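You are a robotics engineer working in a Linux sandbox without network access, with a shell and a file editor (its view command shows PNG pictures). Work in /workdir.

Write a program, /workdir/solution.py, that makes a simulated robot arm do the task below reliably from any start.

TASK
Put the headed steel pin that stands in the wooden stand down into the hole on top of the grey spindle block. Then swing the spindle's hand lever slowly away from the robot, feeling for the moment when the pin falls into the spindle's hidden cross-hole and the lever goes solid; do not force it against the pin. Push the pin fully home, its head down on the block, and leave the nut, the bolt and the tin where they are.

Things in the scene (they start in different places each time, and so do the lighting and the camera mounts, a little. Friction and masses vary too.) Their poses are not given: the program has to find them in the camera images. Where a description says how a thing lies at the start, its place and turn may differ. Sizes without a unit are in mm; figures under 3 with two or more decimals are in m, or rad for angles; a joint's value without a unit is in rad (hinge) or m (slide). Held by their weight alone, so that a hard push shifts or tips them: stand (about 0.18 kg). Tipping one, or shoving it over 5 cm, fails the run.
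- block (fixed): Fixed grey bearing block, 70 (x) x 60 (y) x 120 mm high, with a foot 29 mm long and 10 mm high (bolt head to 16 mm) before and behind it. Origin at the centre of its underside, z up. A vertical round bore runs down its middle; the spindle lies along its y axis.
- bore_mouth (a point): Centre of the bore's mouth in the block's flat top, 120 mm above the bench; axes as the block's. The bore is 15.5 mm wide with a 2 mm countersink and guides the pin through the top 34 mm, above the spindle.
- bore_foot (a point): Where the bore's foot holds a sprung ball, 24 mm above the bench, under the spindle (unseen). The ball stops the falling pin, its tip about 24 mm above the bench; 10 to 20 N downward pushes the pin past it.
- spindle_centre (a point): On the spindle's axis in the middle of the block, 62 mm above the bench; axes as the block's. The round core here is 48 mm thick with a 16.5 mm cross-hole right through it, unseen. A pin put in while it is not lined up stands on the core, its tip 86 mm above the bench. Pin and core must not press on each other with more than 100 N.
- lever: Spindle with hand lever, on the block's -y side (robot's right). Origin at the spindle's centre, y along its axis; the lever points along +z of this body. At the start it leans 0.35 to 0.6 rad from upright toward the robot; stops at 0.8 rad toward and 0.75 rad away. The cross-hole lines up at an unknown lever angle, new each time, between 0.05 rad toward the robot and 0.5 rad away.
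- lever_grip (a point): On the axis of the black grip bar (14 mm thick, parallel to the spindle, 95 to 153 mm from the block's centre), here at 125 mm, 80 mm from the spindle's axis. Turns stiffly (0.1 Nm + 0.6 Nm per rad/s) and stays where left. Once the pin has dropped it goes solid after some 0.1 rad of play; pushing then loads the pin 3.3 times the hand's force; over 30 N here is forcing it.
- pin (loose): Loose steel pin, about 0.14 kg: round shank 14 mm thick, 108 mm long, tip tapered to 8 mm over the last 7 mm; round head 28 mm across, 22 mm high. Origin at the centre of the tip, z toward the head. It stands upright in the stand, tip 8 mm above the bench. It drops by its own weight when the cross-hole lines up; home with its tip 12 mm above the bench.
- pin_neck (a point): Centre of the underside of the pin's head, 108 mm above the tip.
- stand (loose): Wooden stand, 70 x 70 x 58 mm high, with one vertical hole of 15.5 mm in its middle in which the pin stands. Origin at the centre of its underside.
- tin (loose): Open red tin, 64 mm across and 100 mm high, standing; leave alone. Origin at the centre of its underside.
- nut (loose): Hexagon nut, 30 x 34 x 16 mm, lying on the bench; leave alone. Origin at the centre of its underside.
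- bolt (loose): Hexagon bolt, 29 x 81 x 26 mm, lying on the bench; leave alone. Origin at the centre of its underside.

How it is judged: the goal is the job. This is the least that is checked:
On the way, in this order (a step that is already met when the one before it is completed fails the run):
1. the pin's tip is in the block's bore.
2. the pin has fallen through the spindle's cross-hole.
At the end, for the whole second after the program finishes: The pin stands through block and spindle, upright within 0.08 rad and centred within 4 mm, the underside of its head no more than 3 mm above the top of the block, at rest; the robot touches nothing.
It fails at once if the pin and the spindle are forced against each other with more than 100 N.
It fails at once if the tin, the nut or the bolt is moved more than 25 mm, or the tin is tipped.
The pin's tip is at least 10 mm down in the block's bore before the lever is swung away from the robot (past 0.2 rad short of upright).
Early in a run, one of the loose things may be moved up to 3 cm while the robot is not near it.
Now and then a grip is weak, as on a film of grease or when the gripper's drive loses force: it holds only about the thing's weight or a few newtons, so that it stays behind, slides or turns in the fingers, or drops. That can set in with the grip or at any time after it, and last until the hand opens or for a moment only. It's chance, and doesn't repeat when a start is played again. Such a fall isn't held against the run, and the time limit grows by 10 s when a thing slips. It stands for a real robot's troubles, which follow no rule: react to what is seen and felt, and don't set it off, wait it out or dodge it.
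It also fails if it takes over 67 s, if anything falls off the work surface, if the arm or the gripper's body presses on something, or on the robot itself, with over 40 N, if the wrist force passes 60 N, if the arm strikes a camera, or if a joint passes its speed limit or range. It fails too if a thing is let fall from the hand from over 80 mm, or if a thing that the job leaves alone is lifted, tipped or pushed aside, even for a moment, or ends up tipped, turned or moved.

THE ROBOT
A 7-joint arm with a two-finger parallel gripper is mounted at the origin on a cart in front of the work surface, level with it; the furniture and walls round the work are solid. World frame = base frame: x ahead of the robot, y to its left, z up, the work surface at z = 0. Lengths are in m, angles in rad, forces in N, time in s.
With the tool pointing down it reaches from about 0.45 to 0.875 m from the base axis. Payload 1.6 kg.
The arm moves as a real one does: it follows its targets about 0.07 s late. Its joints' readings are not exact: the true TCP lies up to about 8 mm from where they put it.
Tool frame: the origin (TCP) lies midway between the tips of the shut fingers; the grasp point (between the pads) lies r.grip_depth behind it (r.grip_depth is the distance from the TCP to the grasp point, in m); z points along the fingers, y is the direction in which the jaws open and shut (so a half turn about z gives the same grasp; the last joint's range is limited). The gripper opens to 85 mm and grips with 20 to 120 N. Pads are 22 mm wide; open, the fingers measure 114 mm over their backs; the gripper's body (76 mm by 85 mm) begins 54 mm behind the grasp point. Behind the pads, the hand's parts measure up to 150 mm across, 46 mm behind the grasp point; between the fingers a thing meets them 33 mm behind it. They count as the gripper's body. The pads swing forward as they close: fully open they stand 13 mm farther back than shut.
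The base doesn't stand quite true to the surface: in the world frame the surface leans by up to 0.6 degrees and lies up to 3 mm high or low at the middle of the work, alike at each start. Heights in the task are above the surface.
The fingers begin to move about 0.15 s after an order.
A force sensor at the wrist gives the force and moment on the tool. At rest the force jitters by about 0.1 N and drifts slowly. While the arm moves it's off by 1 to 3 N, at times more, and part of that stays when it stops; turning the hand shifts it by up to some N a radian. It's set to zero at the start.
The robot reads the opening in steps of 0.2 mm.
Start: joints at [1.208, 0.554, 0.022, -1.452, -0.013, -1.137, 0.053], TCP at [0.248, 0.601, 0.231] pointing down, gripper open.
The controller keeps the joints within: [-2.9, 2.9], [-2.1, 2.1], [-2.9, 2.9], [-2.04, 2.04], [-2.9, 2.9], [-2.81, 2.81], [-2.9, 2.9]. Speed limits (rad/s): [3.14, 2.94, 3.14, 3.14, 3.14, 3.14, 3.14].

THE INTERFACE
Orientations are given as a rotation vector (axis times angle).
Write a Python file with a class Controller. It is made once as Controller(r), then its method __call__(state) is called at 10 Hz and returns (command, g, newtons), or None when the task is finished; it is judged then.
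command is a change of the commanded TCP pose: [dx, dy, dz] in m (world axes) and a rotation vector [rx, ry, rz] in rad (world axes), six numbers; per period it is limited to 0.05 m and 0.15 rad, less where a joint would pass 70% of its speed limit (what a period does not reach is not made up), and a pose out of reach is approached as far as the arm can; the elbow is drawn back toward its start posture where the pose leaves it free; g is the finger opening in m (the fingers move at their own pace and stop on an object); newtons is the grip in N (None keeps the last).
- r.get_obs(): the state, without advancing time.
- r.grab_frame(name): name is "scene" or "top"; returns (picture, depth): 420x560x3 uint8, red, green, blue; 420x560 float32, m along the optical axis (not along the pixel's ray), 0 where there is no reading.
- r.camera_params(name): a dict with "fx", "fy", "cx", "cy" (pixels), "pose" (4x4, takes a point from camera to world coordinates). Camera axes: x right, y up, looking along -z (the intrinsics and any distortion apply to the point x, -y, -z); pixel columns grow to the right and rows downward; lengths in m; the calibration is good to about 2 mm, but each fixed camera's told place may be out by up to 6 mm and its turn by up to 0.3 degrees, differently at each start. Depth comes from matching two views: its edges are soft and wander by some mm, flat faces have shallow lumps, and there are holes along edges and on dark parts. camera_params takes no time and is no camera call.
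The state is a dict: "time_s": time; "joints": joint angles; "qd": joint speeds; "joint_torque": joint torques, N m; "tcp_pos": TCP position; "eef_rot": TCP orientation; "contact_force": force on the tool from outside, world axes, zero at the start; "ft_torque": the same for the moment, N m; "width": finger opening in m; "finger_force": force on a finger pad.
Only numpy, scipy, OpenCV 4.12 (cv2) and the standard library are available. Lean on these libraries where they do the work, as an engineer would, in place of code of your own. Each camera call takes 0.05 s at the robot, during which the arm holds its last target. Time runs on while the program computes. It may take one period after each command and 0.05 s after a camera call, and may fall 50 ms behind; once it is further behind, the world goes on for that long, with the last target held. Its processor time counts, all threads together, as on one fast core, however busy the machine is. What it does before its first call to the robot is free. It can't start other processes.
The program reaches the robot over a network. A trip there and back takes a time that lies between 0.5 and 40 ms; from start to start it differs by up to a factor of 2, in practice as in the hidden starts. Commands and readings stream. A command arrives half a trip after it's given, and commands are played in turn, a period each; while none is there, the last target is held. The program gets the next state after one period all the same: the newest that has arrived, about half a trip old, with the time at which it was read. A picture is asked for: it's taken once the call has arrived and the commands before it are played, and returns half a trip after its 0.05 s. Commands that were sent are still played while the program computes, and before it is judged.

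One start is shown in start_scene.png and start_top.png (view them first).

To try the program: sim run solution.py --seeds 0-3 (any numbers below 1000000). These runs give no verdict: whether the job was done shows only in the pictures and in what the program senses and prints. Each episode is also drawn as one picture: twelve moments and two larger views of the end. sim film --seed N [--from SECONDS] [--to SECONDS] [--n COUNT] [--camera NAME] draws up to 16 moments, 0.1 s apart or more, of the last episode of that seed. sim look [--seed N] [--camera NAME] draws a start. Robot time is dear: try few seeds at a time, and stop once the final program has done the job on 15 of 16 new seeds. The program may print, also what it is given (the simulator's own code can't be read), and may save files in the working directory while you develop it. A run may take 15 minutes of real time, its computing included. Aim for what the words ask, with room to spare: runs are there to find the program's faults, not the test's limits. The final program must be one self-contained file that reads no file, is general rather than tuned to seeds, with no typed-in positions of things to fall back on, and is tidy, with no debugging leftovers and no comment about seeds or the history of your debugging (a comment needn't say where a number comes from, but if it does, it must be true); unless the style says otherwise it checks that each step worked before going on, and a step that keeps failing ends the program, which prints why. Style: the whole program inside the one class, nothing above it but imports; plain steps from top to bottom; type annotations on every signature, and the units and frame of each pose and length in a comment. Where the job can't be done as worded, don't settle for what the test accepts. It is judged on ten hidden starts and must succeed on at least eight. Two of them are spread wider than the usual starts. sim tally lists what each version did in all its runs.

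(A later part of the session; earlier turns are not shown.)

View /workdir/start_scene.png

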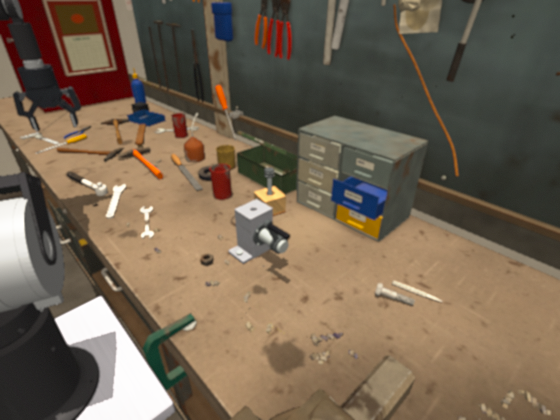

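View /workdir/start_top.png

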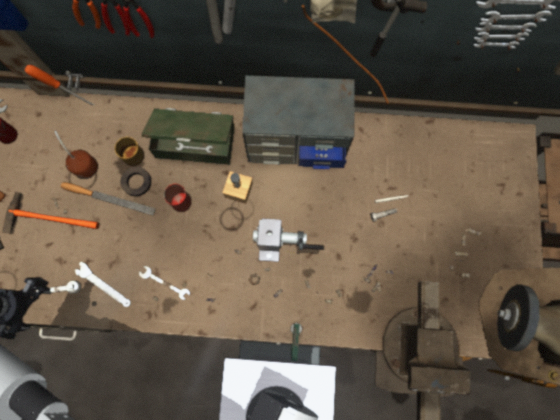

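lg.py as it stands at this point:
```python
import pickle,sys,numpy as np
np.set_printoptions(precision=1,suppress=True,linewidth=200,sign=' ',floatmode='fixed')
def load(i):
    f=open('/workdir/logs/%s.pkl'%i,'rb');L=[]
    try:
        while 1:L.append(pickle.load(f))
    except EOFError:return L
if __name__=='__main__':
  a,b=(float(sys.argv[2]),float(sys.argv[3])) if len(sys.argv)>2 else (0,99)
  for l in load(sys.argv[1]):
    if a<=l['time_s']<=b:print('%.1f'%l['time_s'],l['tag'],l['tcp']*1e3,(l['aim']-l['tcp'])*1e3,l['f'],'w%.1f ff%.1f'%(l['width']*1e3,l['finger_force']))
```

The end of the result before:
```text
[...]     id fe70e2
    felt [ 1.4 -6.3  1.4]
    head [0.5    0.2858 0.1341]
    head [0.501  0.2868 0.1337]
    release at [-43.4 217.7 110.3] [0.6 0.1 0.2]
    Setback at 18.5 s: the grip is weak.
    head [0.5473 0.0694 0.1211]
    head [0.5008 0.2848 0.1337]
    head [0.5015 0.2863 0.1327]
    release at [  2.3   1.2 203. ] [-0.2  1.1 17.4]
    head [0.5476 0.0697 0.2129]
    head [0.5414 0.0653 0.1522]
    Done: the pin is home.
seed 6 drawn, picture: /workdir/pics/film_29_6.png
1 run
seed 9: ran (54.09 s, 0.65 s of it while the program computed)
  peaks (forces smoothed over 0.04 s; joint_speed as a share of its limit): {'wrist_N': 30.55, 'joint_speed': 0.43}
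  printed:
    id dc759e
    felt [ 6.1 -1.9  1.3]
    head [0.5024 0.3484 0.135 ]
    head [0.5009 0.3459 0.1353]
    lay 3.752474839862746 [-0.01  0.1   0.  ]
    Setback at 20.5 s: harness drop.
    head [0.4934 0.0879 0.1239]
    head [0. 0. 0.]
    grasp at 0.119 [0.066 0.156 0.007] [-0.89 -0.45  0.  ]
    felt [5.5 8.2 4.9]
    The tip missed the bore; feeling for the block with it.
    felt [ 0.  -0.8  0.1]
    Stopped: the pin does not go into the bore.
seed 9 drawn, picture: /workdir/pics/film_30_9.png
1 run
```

```bash
cd /workdir; python3 lg.py 845c52 19.8 33 | sed 's/set_pin.insert_pin.insert_pin.//;s/locate_tip_by_touch.feel_block.//'; python3 lg.py dc759e 25 44 | sed 's/set_pin.insert_pin.insert_pin.//;s/set_pin.fetch_pin.//;s/locate_tip_by_touch.feel_block.//' | awk 'NR%2==0 || /enter/'
```

View /workdir/pics/film_30_9.png

```text
19.9 enter_bore/creep [ -8.9  -2.2 234.6] [-0.3 -0.4 -4.9] [-0.3  0.0  0.3] w26.0 ff78.6
20.0 enter_bore/creep [ -8.9  -2.2 232.0] [-0.3 -0.4 -4.9] [-0.2  0.3  0.2] w26.0 ff78.6
20.1 enter_bore/creep [ -8.9  -2.2 229.4] [-0.3 -0.4 -4.9] [ 0.1 -0.3  0.1] w26.0 ff78.6
20.2 enter_bore/creep [ -8.9  -2.2 226.8] [-0.3 -0.4 -4.9] [ 0.1  0.1  0.6] w26.0 ff78.6
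20.3 enter_bore/creep [ -8.9  -2.2 224.2] [-0.3 -0.4 -3.5] [ 0.0  0.1  0.3] w26.0 ff78.6
20.4 enter_bore/creep [ -9.0  -2.2 222.0] [-0.2 -0.4 -2.4] [-0.1 -0.1  0.3] w26.0 ff78.6
20.5 enter_bore/creep [ -8.9  -2.2 221.0] [-0.3 -0.4 -2.5] [ 0.3  0.2  0.4] w26.0 ff78.6
20.6 enter_bore/creep [ -8.8  -2.2 220.0] [-0.4 -0.4 -2.7] [ 0.2 -0.0  0.4] w26.0 ff78.6
20.7 enter_bore/creep [ -8.5  -2.2 219.3] [-0.7 -0.4 -3.2] [-0.3  0.8  9.2] w26.0 ff79.4
20.8 rise_to/move [ -7.8  -2.2 219.2] [-1.4 -0.4  0.8] [-1.2  0.8 13.7] w26.0 ff79.9
20.9 rise_to/move [ -7.9  -2.2 219.3] [-1.3 -0.4  8.0] [-0.7  0.8  9.2] w26.0 ff79.7
21.0 rise_to/move [-10.0  -2.2 221.4] [ 0.8 -0.4  9.8] [-0.6  0.3 -0.6] w26.0 ff78.7
21.1 feel_block/move [ -9.3  -2.3 228.3] [-4.0  3.3  3.7] [-0.2  0.0  0.4] w26.0 ff78.7
21.2 feel_block/move [ -9.6  -1.7 232.5] [-11.5   9.5   1.0] [ 0.3 -0.4  1.0] w26.0 ff78.7
21.3 feel_block/move [-15.7   2.3 233.3] [-9.5  9.1  1.0] [-0.1  0.1  0.1] w26.0 ff78.7
21.4 feel_block/feel_face/tare/wait [-23.0   9.0 234.7] [-2.2  2.4 -0.5] [-0.8  0.9  0.0] w26.0 ff78.7
21.5 feel_block/feel_face/tare/wait [-25.2  12.3 236.3] [ 0.0 -0.9 -2.1] [-0.3  0.6  0.5] w26.0 ff78.7
21.6 feel_block/feel_face/creep [-25.0  12.4 236.2] [-0.2 -1.0 -3.0] [ 0.0  0.0  0.0] w26.0 ff78.7
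21.7 feel_block/feel_face/creep [-24.7  12.8 235.5] [-0.5 -1.4 -3.5] [ 0.5  0.3  0.3] w26.0 ff78.7
21.8 feel_block/feel_face/creep [-24.7  12.8 234.0] [-0.5 -1.4 -3.0] [ 0.1 -0.0  0.2] w26.0 ff78.7
21.9 feel_block/feel_face/creep [-24.9  12.4 232.5] [-0.3 -1.0 -2.6] [ 0.1  0.3 -0.0] w26.0 ff78.7
22.0 feel_block/feel_face/creep [-24.9  12.1 231.3] [-0.3 -0.7 -2.6] [ 0.2  0.0  0.3] w26.0 ff78.7
22.1 feel_block/feel_face/creep [-24.9  12.0 230.3] [-0.3 -0.6 -2.6] [ 0.6  0.2  0.1] w26.0 ff78.7
22.2 feel_block/feel_face/creep [-24.9  11.9 229.2] [-0.3 -0.5 -2.6] [ 0.5 -0.1  0.1] w26.0 ff78.7
22.3 feel_block/feel_face/creep [-24.9  11.8 228.1] [-0.3 -0.4 -2.6] [ 0.7  0.2  0.1] w26.0 ff78.7
22.4 feel_block/feel_face/creep [-24.9  11.8 227.0] [-0.3 -0.4 -2.6] [ 0.6  0.1  0.1] w26.0 ff78.7
22.5 feel_block/feel_face/creep [-24.9  11.8 225.9] [-0.3 -0.4 -2.6] [ 0.3  0.3  0.1] w26.0 ff78.7
22.6 feel_block/feel_face/creep [-24.9  11.8 224.8] [-0.3 -0.4 -2.6] [ 0.3  0.0 -0.1] w26.0 ff78.7
22.7 feel_block/feel_face/creep [-24.9  11.8 223.7] [-0.3 -0.4 -2.5] [ 0.2  0.0 -0.1] w26.0 ff78.7
22.8 feel_block/feel_face/creep [-24.9  11.8 222.6] [-0.3 -0.4 -2.6] [-0.1 -0.0  0.1] w26.0 ff78.7
22.9 feel_block/feel_face/creep [-24.9  11.8 221.5] [-0.3 -0.4 -2.6] [ 0.2 -0.2 -0.1] w26.0 ff78.7
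23.0 feel_block/feel_face/creep [-24.9  11.8 220.4] [-0.3 -0.4 -2.5] [ 0.6 -0.3 -0.2] w26.0 ff78.7
23.1 feel_block/feel_face/wait [-24.8  11.8 219.4] [-0.4 -0.4 -1.5] [ 0.1  0.2  5.5] w26.0 ff78.9
23.2 feel_block/feel_face [-24.4  11.8 219.4] [-0.8 -0.4  3.5] [-0.3  0.5  9.5] w26.0 ff79.4
23.3 feel_block/rise_to/move [-25.0  11.8 219.7] [-0.2 -0.4  7.4] [ 0.3 -0.2 -0.2] w26.0 ff78.7
23.4 feel_block/rise_to/move [-25.9  11.7 223.3] [ 0.7 -0.3  8.1] [ 0.2  0.1 -0.1] w26.0 ff78.7
23.5 feel_block/move [-25.2  11.7 228.6] [-4.5 -1.8  2.7] [ 0.2 -0.2 -0.0] w26.0 ff78.7
23.6 feel_block/move [-25.8  11.6 232.3] [-14.9  -5.2  -0.9] [ 1.3  0.1  0.4] w26.0 ff78.7
23.7 feel_block/move [-32.9  10.0 231.9] [-20.8  -7.7  -0.5] [ 0.5 -0.1 -0.1] w26.0 ff78.7
23.8 feel_block/move [-45.8   4.8 231.6] [-18.9  -5.9  -0.2] [ 0.2 -0.3 -0.2] w26.0 ff78.7
23.9 feel_block/move [-58.4   0.0 232.6] [-10.8  -2.6  -1.2] [ 0.3 -0.2 -0.1] w26.0 ff78.7
24.0 feel_block/creep [-66.9  -2.7 233.5] [-2.3  0.1 -5.8] [-0.5 -0.8 -0.1] w26.0 ff78.7
24.1 feel_block/creep [-68.8  -3.0 232.5] [-0.4  0.4 -8.5] [ 0.2 -0.2  0.5] w26.0 ff78.7
24.2 feel_block/creep [-68.4  -2.6 228.3] [-0.8  0.0 -8.0] [ 0.7 -0.2  0.2] w26.0 ff78.6
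24.3 feel_block/creep [-68.7  -2.5 223.4] [-0.5 -0.1 -6.7] [ 0.3  0.1 -0.4] w26.0 ff78.6
24.4 feel_block/creep [-68.8  -2.4 219.3] [-0.3 -0.2 -6.3] [ 0.3 -0.0 -0.5] w26.0 ff78.6
24.5 feel_block/creep [-68.8  -2.4 215.8] [-0.3 -0.2 -6.5] [ 0.5 -0.1 -0.2] w26.0 ff78.6
24.6 feel_block/feel_face/tare/wait [-68.9  -2.4 212.3] [-0.3 -0.2 -2.9] [ 0.3  0.2 -0.1] w26.0 ff78.6
24.7 feel_block/feel_face/tare/wait [-69.2  -2.4 209.7] [ 0.0 -0.2 -0.3] [ 0.3  0.2 -0.3] w26.0 ff78.6
24.8 feel_block/feel_face/creep [-69.2  -2.4 209.6] [ 1.8 -0.2 -0.2] [ 0.0  0.0  0.0] w26.0 ff78.6
24.9 feel_block/feel_face/creep [-68.9  -2.4 209.7] [ 3.3 -0.2 -0.3] [-0.6 -0.2 -0.0] w26.0 ff78.6
25.0 feel_block/feel_face/creep [-66.6  -1.9 210.2] [ 2.8 -0.7 -0.9] [-0.6 -0.3 -0.4] w26.0 ff78.6
25.1 feel_block/feel_face/creep [-64.6  -1.2 210.2] [ 2.6 -1.4 -0.9] [-0.4 -0.2 -0.2] w26.0 ff78.6
25.2 feel_block/feel_face/creep [-62.8  -1.4 210.1] [ 2.6 -1.2 -0.7] [-0.1 -0.1 -0.3] w26.0 ff78.6
25.3 feel_block/feel_face/creep [-61.0  -1.7 210.1] [ 2.6 -0.9 -0.7] [-0.6  0.0 -0.3] w26.0 ff78.6
25.4 feel_block/feel_face/creep [-59.2  -1.9 210.1] [ 2.6 -0.7 -0.8] [-0.5 -0.2 -0.2] w26.0 ff78.6
25.5 feel_block/feel_face/creep [-57.4  -2.0 210.2] [ 2.6 -0.6 -0.8] [-0.4 -0.2 -0.5] w26.0 ff78.6
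25.6 feel_block/feel_face/creep [-55.5  -2.0 210.2] [ 2.6 -0.6 -0.8] [-0.4 -0.5 -0.5] w26.0 ff78.6
25.7 feel_block/feel_face/creep [-53.8  -2.0 210.2] [ 2.6 -0.6 -0.8] [-0.4 -0.1 -0.5] w26.0 ff78.6
25.8 feel_block/feel_face/creep [-52.0  -2.0 210.2] [ 2.6 -0.6 -0.8] [-0.4 -0.3 -0.1] w26.0 ff78.6
25.9 feel_block/feel_face/creep [-50.2  -1.9 210.2] [ 2.6 -0.7 -0.8] [-0.3 -0.3 -0.1] w26.0 ff78.6
26.0 feel_block/feel_face/creep [-48.3  -2.0 210.2] [ 2.6 -0.6 -0.8] [-0.1 -0.2 -0.1] w26.0 ff78.6
26.1 feel_block/feel_face/creep [-46.5  -2.1 210.2] [ 2.5 -0.5 -0.8] [-0.2  0.1 -0.4] w26.0 ff78.6
26.2 feel_block/feel_face/creep [-44.7  -2.1 210.2] [ 2.5 -0.5 -0.8] [-0.1  0.3 -0.0] w26.0 ff78.6
26.3 feel_block/feel_face/creep [-42.9  -2.1 210.2] [ 2.5 -0.5 -0.8] [-0.3 -0.3 -0.4] w26.0 ff78.6
26.4 feel_block/feel_face/creep [-41.1  -2.1 210.2] [ 2.5 -0.5 -0.8] [-0.8  0.1 -0.6] w26.0 ff78.6
26.5 feel_block/feel_face/creep [-39.3  -2.2 210.2] [ 2.5 -0.4 -0.8] [-0.8  0.0 -0.4] w26.0 ff78.6
26.6 feel_block/feel_face/creep [-37.7  -2.2 210.2] [ 2.7 -0.4 -0.8] [-1.1 -0.3 -0.3] w26.0 ff78.6
26.7 feel_block/feel_face/creep [-36.4  -2.2 210.0] [ 3.2 -0.4 -0.7] [-2.2  0.0 -0.1] w26.0 ff78.7
26.8 feel_block/feel_face/wait [-35.0  -2.2 209.9] [ 1.8 -0.4 -0.6] [-3.5  0.0  0.3] w26.0 ff78.7
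26.9 feel_block/feel_face [-34.0  -2.3 209.7] [-4.2 -0.3 -0.3] [-4.2  0.0  0.7] w26.0 ff78.8
27.0 feel_block/rise_to/move [-34.9  -2.4 209.4] [-3.3 -0.2  5.6] [-3.1  0.4  0.4] w26.0 ff78.7
27.1 feel_block/rise_to/move [-37.2  -2.3 211.3] [-0.9 -0.3 14.4] [-0.7  0.5 -0.2] w26.0 ff78.7
27.2 feel_block/rise_to/move [-37.7  -2.4 219.2] [-0.5 -0.2 12.2] [-0.3  0.9 -0.7] w26.0 ff78.7
27.3 feel_block/move [-36.8  -2.4 229.5] [ 2.1  3.9  1.9] [-0.2 -0.2  0.6] w26.0 ff78.7
27.4 feel_block/move [-35.8  -1.4 234.2] [ 9.6 13.1 -2.9] [-0.3 -0.1  0.0] w26.0 ff78.7
27.5 feel_block/move [-31.1   3.9 234.5] [16.0 21.0 -3.1] [-1.3 -1.1 -0.4] w26.0 ff78.7
27.6 feel_block/move [-21.1  16.5 233.4] [17.2 21.7 -2.1] [-0.8 -0.4  0.1] w26.0 ff78.7
27.7 feel_block/move [ -9.7  31.1 232.1] [14.4 17.2 -0.7] [-1.1 -0.4  0.1] w26.0 ff78.7
27.8 feel_block/move [   0.4   43.8  231.3] [ 7.6  8.6  0.1] [-0.6  0.1 -0.4] w26.0 ff78.7
27.9 feel_block/creep [   6.9   51.9  230.8] [ 1.1  0.5 -3.1] [ 0.4  0.2  0.0] w26.0 ff78.7
28.0 feel_block/creep [   8.4   53.7  230.2] [-0.4 -1.3 -6.2] [-0.8 -0.1 -0.1] w26.0 ff78.7
28.1 feel_block/creep [   8.8   53.7  227.9] [-0.7 -1.3 -7.6] [-0.6  0.1 -0.3] w26.0 ff78.7
28.2 feel_block/creep [   8.5   53.5  224.3] [-0.4 -1.1 -7.6] [-0.6 -0.2 -0.6] w26.0 ff78.7
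28.3 feel_block/creep [   8.4   53.4  220.2] [-0.3 -1.0 -7.2] [-0.4 -0.3 -0.5] w26.0 ff78.7
28.4 feel_block/creep [   8.3   53.3  216.2] [-0.3 -0.9 -6.9] [-0.4 -0.7 -0.1] w26.0 ff78.7
28.5 feel_block/feel_face/tare/wait [   8.3   53.2  212.4] [-0.3 -0.8 -3.1] [-0.2 -0.2 -0.2] w26.0 ff78.7
28.6 feel_block/feel_face/tare/wait [   8.1   52.8  209.7] [-0.0 -0.4 -0.4] [-0.5 -0.3 -0.3] w26.0 ff78.7
28.7 feel_block/feel_face/creep [   8.2   52.5  209.6] [-0.1 -1.9 -0.3] [ 0.0  0.0  0.0] w26.0 ff78.7
28.8 feel_block/feel_face/creep [   8.2   52.0  209.6] [-0.2 -3.2 -0.3] [ 0.2  0.3 -0.3] w26.0 ff78.7
28.9 feel_block/feel_face/creep [   8.5   50.3  209.6] [-0.4 -3.3 -0.2] [ 0.2  0.2 -0.2] w26.0 ff78.7
29.0 feel_block/feel_face/creep [   8.4   48.6  209.7] [-0.3 -3.4 -0.3] [-0.3  0.4 -0.1] w26.0 ff78.7
29.1 feel_block/feel_face/creep [   8.4   46.9  209.9] [-0.3 -3.5 -0.5] [ 0.3  0.3 -0.3] w26.0 ff78.7
29.2 feel_block/feel_face/creep [   8.4   45.3  210.1] [-0.3 -3.7 -0.7] [ 0.3  0.7 -0.3] w26.0 ff78.7
29.3 feel_block/feel_face/creep [   8.4   43.6  210.1] [-0.3 -3.8 -0.7] [-0.1  0.2 -0.8] w26.0 ff78.7
29.4 feel_block/feel_face/creep [   8.4   41.5  210.2] [-0.3 -3.5 -0.8] [ 0.1  0.3 -0.5] w26.0 ff78.7
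29.5 feel_block/feel_face/creep [   8.4   39.7  210.2] [-0.3 -3.5 -0.8] [ 0.1  1.6 -0.1] w26.0 ff78.6
29.6 feel_block/feel_face/wait [   8.5   38.9  210.2] [-0.4 -2.7 -0.9] [-0.2  4.5  0.2] w26.0 ff78.5
29.7 feel_block/feel_face [   8.5   38.3  210.3] [-0.5  2.9 -0.9] [-0.3  6.4  0.0] w26.0 ff78.5
29.8 locate_tip_by_touch/rise_to/move [   8.4   38.8  210.3] [-0.4  2.4  4.8] [-0.2  2.9 -0.4] w26.0 ff78.6
29.9 locate_tip_by_touch/rise_to/move [   7.5   39.9  211.3] [  0.5   1.3  14.4] [ 0.0  0.5 -0.8] w26.0 ff78.9
30.0 locate_tip_by_touch/rise_to/move [   7.3   39.8  218.5] [  0.8   1.4  12.8] [ 0.3 -0.1 -0.7] w26.0 ff78.9
30.1 enter_bore/move [   8.6   40.1  229.3] [-0.5 -5.2  2.1] [ 0.3 -0.1  0.3] w26.0 ff79.0
30.2 enter_bore/move [   8.9   39.7  234.0] [ -0.9 -18.5  -2.6] [-0.2  0.9  0.2] w26.0 ff78.9
30.3 enter_bore/move [   9.2   32.4  233.8] [ -1.1 -24.8  -2.4] [ 0.6  1.7 -0.5] w26.0 ff78.9
30.4 enter_bore/move [   8.5   17.5  233.0] [ -0.5 -16.2  -1.6] [ 0.2  1.4 -0.9] w26.0 ff78.9
30.5 enter_bore/tare/wait [   8.3    4.1  232.6] [-0.2 -2.8 -1.3] [ 0.5 -0.6 -0.6] w26.0 ff78.9
30.6 enter_bore/tare/wait [  8.3  -0.2 232.5] [-0.3  1.4 -1.1] [ 0.1 -0.0 -0.3] w26.0 ff78.9
30.7 enter_bore/creep [  8.4  -0.0 232.4] [-0.3  1.3 -3.3] [ 0.0  0.0  0.0] w26.0 ff78.9
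30.8 enter_bore/creep [   8.5    0.1  231.9] [-0.5  1.2 -5.0] [ 0.0 -0.4  0.4] w26.0 ff78.9
30.9 enter_bore/creep [   8.4    0.5  229.6] [-0.4  0.8 -4.9] [ 0.0 -0.2  0.3] w26.0 ff78.9
31.0 enter_bore/creep [   8.3    0.9  226.9] [-0.3  0.3 -4.5] [ 0.1 -0.6 -0.1] w26.0 ff78.9
31.1 enter_bore/creep [   8.3    1.3  224.5] [-0.3 -0.0 -3.3] [-0.0 -0.3 -0.0] w26.0 ff78.9
31.2 enter_bore/creep [   8.2    1.5  222.5] [-0.2 -0.2 -2.5] [ 0.3 -0.8  0.0] w26.0 ff78.9
31.3 enter_bore/creep [   8.3    1.7  221.5] [-0.3 -0.4 -2.6] [ 0.1 -0.9  0.2] w26.0 ff78.9
31.4 enter_bore/creep [   8.4    1.8  220.5] [-0.3 -0.5 -2.7] [ 0.1 -0.8  0.2] w26.0 ff78.9
31.5 enter_bore/creep [   8.4    1.9  219.3] [-0.3 -0.7 -2.7] [-0.2 -0.7  0.8] w26.0 ff79.0
31.6 enter_bore/creep [   8.9    2.0  218.9] [-0.9 -0.7 -3.5] [-1.0 -0.9  8.6] w26.0 ff79.8
31.7  [   9.3    2.0  218.7] [-1.3 -0.8 -3.2] [-1.7 -0.7 14.7] w26.0 ff80.5
25.2 take_from_bench/move [-40.2 103.3  76.3] [ -0.4  -0.7 -26.9] [-0.1  0.8  0.2] w49.9 ff0.0
25.4 take_from_bench/move [-41.4 102.8  45.8] [ 0.8 -0.1 -3.5] [-0.3  0.1 -0.7] w49.9 ff0.0
25.6 take_from_bench/move [-39.5 103.5  42.3] [ -1.1  -0.8 -10.9] [-0.3 -0.1  0.2] w49.9 ff0.0
25.8 take_from_bench/move [-39.6 103.4  30.2] [ -1.0  -0.7 -13.5] [-0.4 -0.3 -0.2] w49.9 ff0.0
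26.0 take_from_bench/move [-40.6 103.2  14.4] [-0.0 -0.5 -8.7] [-0.0  0.2  0.3] w49.9 ff0.0
26.2 take_from_bench/close_on_pin/close_on_pin/fingers/wait [-40.7 102.9   5.3] [ 0.1 -0.3 -1.3] [-0.2  0.2 -0.2] w49.9 ff0.0
26.4 take_from_bench/close_on_pin/close_on_pin/fingers/wait [-40.5 103.0   4.5] [-0.1 -0.3 -0.5] [-0.1  0.2 -0.0] w44.1 ff0.0
26.6 take_from_bench/close_on_pin/close_on_pin/fingers/wait [-40.3 102.9   4.8] [-0.3 -0.2 -0.8] [-1.1  0.0  2.9] w25.2 ff78.3
26.8 take_from_bench/try_grip/move [-40.4 103.1   5.6] [-0.2 -0.5  9.6] [-0.3 -0.1 -2.3] w25.2 ff78.6
27.0 take_from_bench/rise_to/move [-40.9 102.6  17.4] [ 0.2  0.1  8.1] [-0.3  0.2 -1.1] w25.2 ff78.6
27.2 take_from_bench/rise_to/move [-41.7 102.9  31.7] [ 1.1 -0.2 35.1] [-0.2  0.0 -3.7] w25.2 ff78.6
27.4 take_from_bench/rise_to/move [-41.1 102.8  77.6] [ 0.5 -0.1 44.6] [ 0.0 -0.3 -1.6] w25.2 ff78.6
27.6 take_from_bench/rise_to/move [-40.2 103.2 133.6] [-0.4 -0.6 30.0] [ 0.6 -0.2 -1.4] w25.2 ff78.6
27.8 take_from_bench/move [-39.6 103.5 169.2] [ 0.2 -0.7  2.5] [-0.2  0.1 -1.0] w25.2 ff78.6
28.0 take_from_bench/move [-38.7 103.2 174.2] [ 8.0  0.4  9.9] [-1.0 -0.4 -2.2] w25.2 ff78.6
28.2 take_from_bench/move [-28.8 104.4 187.0] [ 12.7   0.6  18.0] [-0.4  0.3 -1.9] w25.2 ff78.6
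28.4 take_from_bench/move [-13.1 106.0 209.1] [ 14.6   0.8  20.8] [ 0.2  0.7 -2.1] w25.2 ff78.6
28.6 take_from_bench/move [   4.8  107.9  234.4] [ 14.3   0.7  20.5] [ 0.3  0.4 -2.8] w25.2 ff78.6
28.8 take_from_bench/move [  22.2  109.6  258.8] [ 11.5   0.4  16.9] [ 0.4  0.5 -1.3] w25.2 ff78.6
29.0 take_from_bench/move [  36.0  110.9  278.1] [ 6.5 -0.0 10.0] [ 0.1  0.1 -1.8] w25.2 ff78.6
29.2 take_from_bench/move [  43.3  111.5  288.2] [ 0.1 -1.5  1.7] [ 0.4  0.6 -1.5] w25.2 ff78.6
29.4 take_from_bench/move [  43.8  108.3  290.7] [-3.0 -4.8 -0.8] [ 0.5  0.3 -1.5] w25.2 ff78.6
29.6 take_from_bench/move [  41.1  101.2  292.4] [-4.9 -9.3 -2.5] [ 0.1 -0.6 -1.3] w25.2 ff78.6
29.8 take_from_bench/move [  36.1   89.3  292.4] [ -5.8 -12.4  -2.4] [ 0.1  0.5 -1.7] w25.2 ff78.6
30.0 take_from_bench/move [  30.0   74.3  292.2] [ -6.4 -14.4  -2.3] [ 0.5  1.2 -1.4] w25.2 ff78.6
30.2 take_from_bench/move [  23.3   57.6  291.7] [ -6.6 -15.1  -1.8] [ 0.8  0.6 -1.1] w25.2 ff78.6
30.4 take_from_bench/move [  16.6   40.6  291.1] [ -6.3 -14.4  -1.1] [ 0.7 -0.2 -2.1] w25.2 ff78.7
30.6 take_from_bench/move [  10.5   24.9  290.4] [ -5.5 -12.2  -0.5] [ 0.2 -0.1 -1.9] w25.2 ff78.7
30.8 take_from_bench/move [   5.5   12.0  289.9] [-4.1 -8.6  0.1] [ 0.5  0.5 -1.4] w25.2 ff78.7
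31.0 take_from_bench/move [   2.1    3.5  289.5] [-2.1 -3.5  0.5] [ 0.3  0.9 -2.4] w25.2 ff78.8
31.2 feel_block/move [   0.9    0.5  289.5] [  4.6   0.8 -12.5] [-0.5  0.3 -1.6] w25.2 ff78.8
31.4 feel_block/move [   7.9    2.7  275.6] [  6.1   0.7 -18.7] [-0.5  0.3 -1.1] w25.2 ff78.8
31.6 feel_block/feel_face/tare/wait [  15.2    4.1  255.0] [ 0.4 -0.4 -1.8] [ 0.3  0.3 -2.8] w25.2 ff78.8
31.8 feel_block/feel_face/creep [  15.9    3.7  252.8] [-0.3 -0.0 -0.8] [ 0.0  0.0  0.0] w25.2 ff78.8
32.0 feel_block/feel_face/creep [  16.0    3.6  253.0] [-0.4  0.2 -3.2] [ 0.2 -0.1  0.1] w25.2 ff78.8
32.2 feel_block/feel_face/creep [  16.0    4.0  250.5] [-0.4 -0.3 -2.8] [ 0.4  0.5 -0.1] w25.2 ff78.8
32.4 feel_block/feel_face/creep [  15.9    4.1  248.1] [-0.3 -0.4 -2.6] [ 0.3  0.2  0.0] w25.2 ff78.8
32.6 feel_block/feel_face/creep [  15.9    4.1  245.9] [-0.3 -0.4 -2.6] [ 0.1  0.2  0.3] w25.2 ff78.8
32.8 feel_block/feel_face/creep [  15.9    4.1  243.7] [-0.3 -0.4 -2.5] [ 0.2 -0.1  0.3] w25.2 ff78.8
33.0 feel_block/feel_face/creep [  15.9    4.1  241.5] [-0.3 -0.4 -2.5] [ 0.1 -0.1  0.4] w25.2 ff78.8
33.2 feel_block/feel_face/creep [  15.9    4.1  239.3] [-0.3 -0.4 -2.5] [ 0.5 -0.5 -0.0] w25.2 ff78.8
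33.4 feel_block/feel_face/creep [  15.9    4.1  237.1] [-0.3 -0.4 -2.5] [ 0.1 -0.0 -0.0] w25.2 ff78.8
33.6 feel_block/feel_face/creep [  15.9    4.1  235.0] [-0.3 -0.4 -2.5] [ 0.3  0.1 -0.1] w25.2 ff78.8
33.8 feel_block/feel_face/wait [  16.0    4.0  233.2] [-0.4 -0.3 -1.9] [-0.3  0.2  4.3] w25.2 ff78.7
34.0 feel_block/rise_to/move [  16.0    4.0  233.4] [-0.4 -0.3  7.4] [-0.0 -0.1 -0.3] w25.2 ff78.9
34.2 feel_block/move [  15.8    4.3  242.2] [ 4.4 -2.0  3.0] [-0.1 -0.1 -0.1] w25.2 ff78.9
34.4 feel_block/move [  24.5    3.3  247.0] [19.6 -8.7 -1.8] [-0.4  0.5  0.5] w25.2 ff78.9
34.6 feel_block/move [ 49.2  -6.1 246.1] [10.4 -4.2 -0.9] [ 0.6 -0.0 -0.0] w25.2 ff78.9
34.8 feel_block/creep [ 60.1 -11.0 244.7] [-0.5  0.7 -6.8] [ 0.4 -0.4  0.3] w25.2 ff78.9
35.0 feel_block/creep [ 60.1 -11.3 238.2] [-0.5  1.0 -7.7] [ 0.1 -0.2  0.2] w25.2 ff78.9
35.2 feel_block/creep [ 59.9 -10.7 230.2] [-0.3  0.4 -7.0] [-0.5  0.0  0.1] w25.2 ff78.9
35.4 feel_block/feel_face/tare/wait [ 59.9 -10.0 223.6] [-0.3 -0.3 -0.4] [-0.0  0.2 -0.3] w25.2 ff78.9
35.6 feel_block/feel_face/creep [ 59.8  -9.0 223.0] [-3.8 -1.3  0.3] [ 0.3  0.2  0.2] w25.2 ff78.9
35.8 feel_block/feel_face/creep [ 55.9  -9.4 223.5] [-3.5 -0.9 -0.3] [ 0.3  0.2  0.0] w25.2 ff78.9
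36.0 feel_block/feel_face/creep [ 52.1  -9.7 223.9] [-3.3 -0.6 -0.7] [-0.2  0.3 -0.0] w25.2 ff78.9
36.2 feel_block/feel_face/creep [ 48.4  -9.8 224.0] [-3.2 -0.5 -0.8] [ 0.7  0.4 -0.1] w25.2 ff78.9
36.4 feel_block/feel_face/creep [ 44.8  -9.9 224.0] [-3.2 -0.4 -0.8] [ 0.5  0.1  0.3] w25.2 ff78.9
36.6 feel_block/feel_face/creep [ 41.2  -9.9 224.1] [-3.2 -0.4 -0.8] [ 0.2  0.0  0.1] w25.2 ff78.9
36.8 feel_block/feel_face/creep [ 37.8  -9.8 224.1] [-3.4 -0.5 -0.8] [ 2.0 -0.2  0.1] w25.2 ff78.9
37.0 feel_block/feel_face [ 36.1  -9.4 224.1] [ 3.3 -0.9 -0.9] [ 6.5 -0.6 -0.2] w25.2 ff79.3
37.2 feel_block/rise_to/move [ 38.9  -9.0 225.7] [ 0.5 -1.3 13.8] [ 0.5  0.1 -0.4] w25.2 ff78.9
37.4 feel_block/move [ 39.2 -10.8 242.8] [-3.1  4.6  2.5] [ 0.6 -0.1  0.9] w25.2 ff78.9
37.6 feel_block/move [ 33.5  -3.7 247.9] [-16.7  20.9  -2.7] [ 0.4 -0.8 -0.3] w25.2 ff78.9
37.8 feel_block/move [  12.6   23.3  245.9] [-15.1  17.3  -0.7] [ 0.7  0.5 -0.2] w25.2 ff78.9
38.0 feel_block/creep [ -3.7  44.5 246.1] [-2.2  0.2 -4.5] [ 0.0  0.5  0.1] w25.2 ff78.9
38.2 feel_block/creep [ -5.9  46.1 242.3] [-0.0 -1.4 -8.1] [ 0.3  0.6  0.2] w25.2 ff78.9
38.4 feel_block/creep [ -5.9  45.1 233.7] [ 0.1 -0.4 -6.8] [ 0.5  0.0  0.1] w25.2 ff78.9
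38.6 feel_block/feel_face/tare/wait [ -6.0  44.7 226.2] [ 0.1 -0.0 -3.0] [ 0.5 -0.2 -0.1] w25.2 ff78.9
38.8 feel_block/feel_face/creep [ -5.7  45.0 223.5] [-0.1 -2.1 -0.3] [ 0.0  0.0  0.0] w25.2 ff78.9
39.0 feel_block/feel_face/creep [ -5.6  43.7 222.6] [-0.3 -4.4  0.7] [-0.4  0.2 -0.3] w25.2 ff78.9
39.2 feel_block/feel_face/creep [ -5.6  39.2 223.6] [-0.3 -3.5 -0.4] [-0.0  0.1 -0.1] w25.2 ff78.9
39.4 feel_block/feel_face/creep [ -5.6  35.4 223.9] [-0.3 -3.3 -0.7] [-0.1  0.2  0.0] w25.2 ff78.9
39.6 feel_block/feel_face/creep [ -5.6  31.8 224.0] [-0.3 -3.3 -0.8] [-0.0  0.1 -0.1] w25.2 ff78.9
39.8 feel_block/feel_face/creep [ -5.5  28.2 224.0] [-0.3 -3.3 -0.8] [-0.3 -0.1 -0.3] w25.2 ff78.9
40.0 feel_block/feel_face/creep [ -5.5  24.6 224.0] [-0.3 -3.3 -0.8] [-0.4  0.5  0.0] w25.2 ff78.8
40.2 feel_block/feel_face/creep [ -5.4  21.4 223.9] [-0.5 -3.7 -0.6] [-0.6  2.7  0.3] w25.2 ff79.1
40.4 feel_block/feel_face [ -5.4  18.5 223.9] [-0.5  4.2 -0.6] [-0.8  4.8  0.9] w25.2 ff79.3
40.6 locate_tip_by_touch/rise_to/move [ -5.3  21.4 226.3] [-0.6  1.3 13.3] [ 0.4  2.8 -0.9] w25.2 ff79.2
40.8 enter_bore/move [ -5.5  22.3 243.2] [-0.4 -3.9  2.1] [-0.3  0.3  0.4] w25.2 ff78.9
40.9 enter_bore/move [ -5.4  21.4 247.9] [ -0.4 -13.2  -2.7] [-0.3 -0.0  0.4] w25.2 ff78.9
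41.0 enter_bore/move [ -5.4  16.4 246.7] [ -0.5 -20.4  -1.5] [-0.6  1.1 -0.1] w25.2 ff78.9
41.1 enter_bore/move [ -5.6   4.9 246.2] [ -0.3 -19.1  -0.9] [-0.0  0.5  0.0] w25.2 ff78.9
41.2 enter_bore/move [ -5.9  -7.9 246.0] [  0.0 -10.6  -0.8] [-0.5 -0.1  0.1] w25.2 ff78.9
41.3 enter_bore/tare/wait [ -6.1 -16.6 246.2] [ 0.3 -1.9 -0.9] [-0.2 -0.4  0.1] w25.2 ff78.9
41.4 enter_bore/tare/wait [ -5.9 -19.0 246.2] [ 0.0  0.5 -0.9] [-0.4 -0.2 -0.4] w25.2 ff78.9
41.5 enter_bore/creep [ -5.8 -19.0 246.3] [-0.1  0.5 -3.3] [ 0.0  0.0  0.0] w25.2 ff78.9
41.6 enter_bore/creep [ -5.7 -19.0 246.1] [-0.2  0.5 -5.4] [ 0.1 -0.4  0.4] w25.2 ff78.9
41.7 enter_bore/creep [ -5.4 -18.5 244.3] [-0.5  0.0 -5.9] [ 0.4 -0.5  0.2] w25.2 ff78.9
41.8 enter_bore/creep [ -5.2 -17.9 241.6] [-0.7 -0.6 -5.3] [ 0.4  0.0  0.4] w25.2 ff78.9
41.9 enter_bore/creep [ -5.5 -17.9 238.8] [-0.4 -0.6 -3.7] [ 0.1 -0.2  0.5] w25.2 ff78.9
42.0 enter_bore/creep [ -5.7 -18.1 236.6] [-0.2 -0.4 -2.7] [ 0.2 -0.3  0.2] w25.2 ff78.9
42.1 enter_bore/creep [ -5.6 -18.1 235.5] [-0.3 -0.4 -2.7] [-0.1 -0.2  0.2] w25.2 ff78.9
42.2 enter_bore/creep [ -5.5 -18.1 234.4] [-0.4 -0.4 -2.8] [-0.0 -0.2  0.4] w25.2 ff78.9
42.3 enter_bore/creep [ -5.5 -18.1 233.4] [-0.3 -0.4 -3.0] [ 0.0  0.0  4.6] w25.2 ff78.9
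42.4 enter_bore/creep [ -5.7 -18.4 233.3] [-0.2 -0.1 -4.0] [ 0.3  0.4  8.8] w25.2 ff78.8
42.6 rise_to/move [ -5.9 -18.6 233.3] [-0.0  0.1  7.8] [ 0.7  0.8  8.6] w25.2 ff79.0
42.8 feel_block/move [ -5.2 -18.2 241.5] [ 3.5  3.3  4.5] [ 0.1 -0.1  0.4] w25.2 ff78.9
43.0 feel_block/move [  1.5 -12.3 249.1] [ 8.6  7.8 -0.8] [-0.0 -0.5  0.9] w25.2 ff78.9
43.2 feel_block/feel_face/tare/wait [ 11.3  -3.0 248.9] [-1.2 -1.5 -0.6] [ 0.8  0.2 -0.0] w25.2 ff78.9
43.4 feel_block/feel_face/creep [ 10.9  -3.6 248.8] [-0.8 -0.9 -2.7] [-0.1  0.2  0.1] w25.2 ff78.9
43.6 feel_block/feel_face/creep [ 10.4  -4.0 247.1] [-0.3 -0.4 -3.2] [-0.2 -0.1 -0.2] w25.2 ff78.9
43.8 feel_block/feel_face/creep [ 10.4  -4.1 244.4] [-0.3 -0.4 -2.7] [-0.3 -0.1  0.2] w25.2 ff78.9
44.0 feel_block/feel_face/creep [ 10.4  -4.1 242.2] [-0.3 -0.4 -2.6] [ 0.0 -0.3 -0.1] w25.2 ff78.9
```

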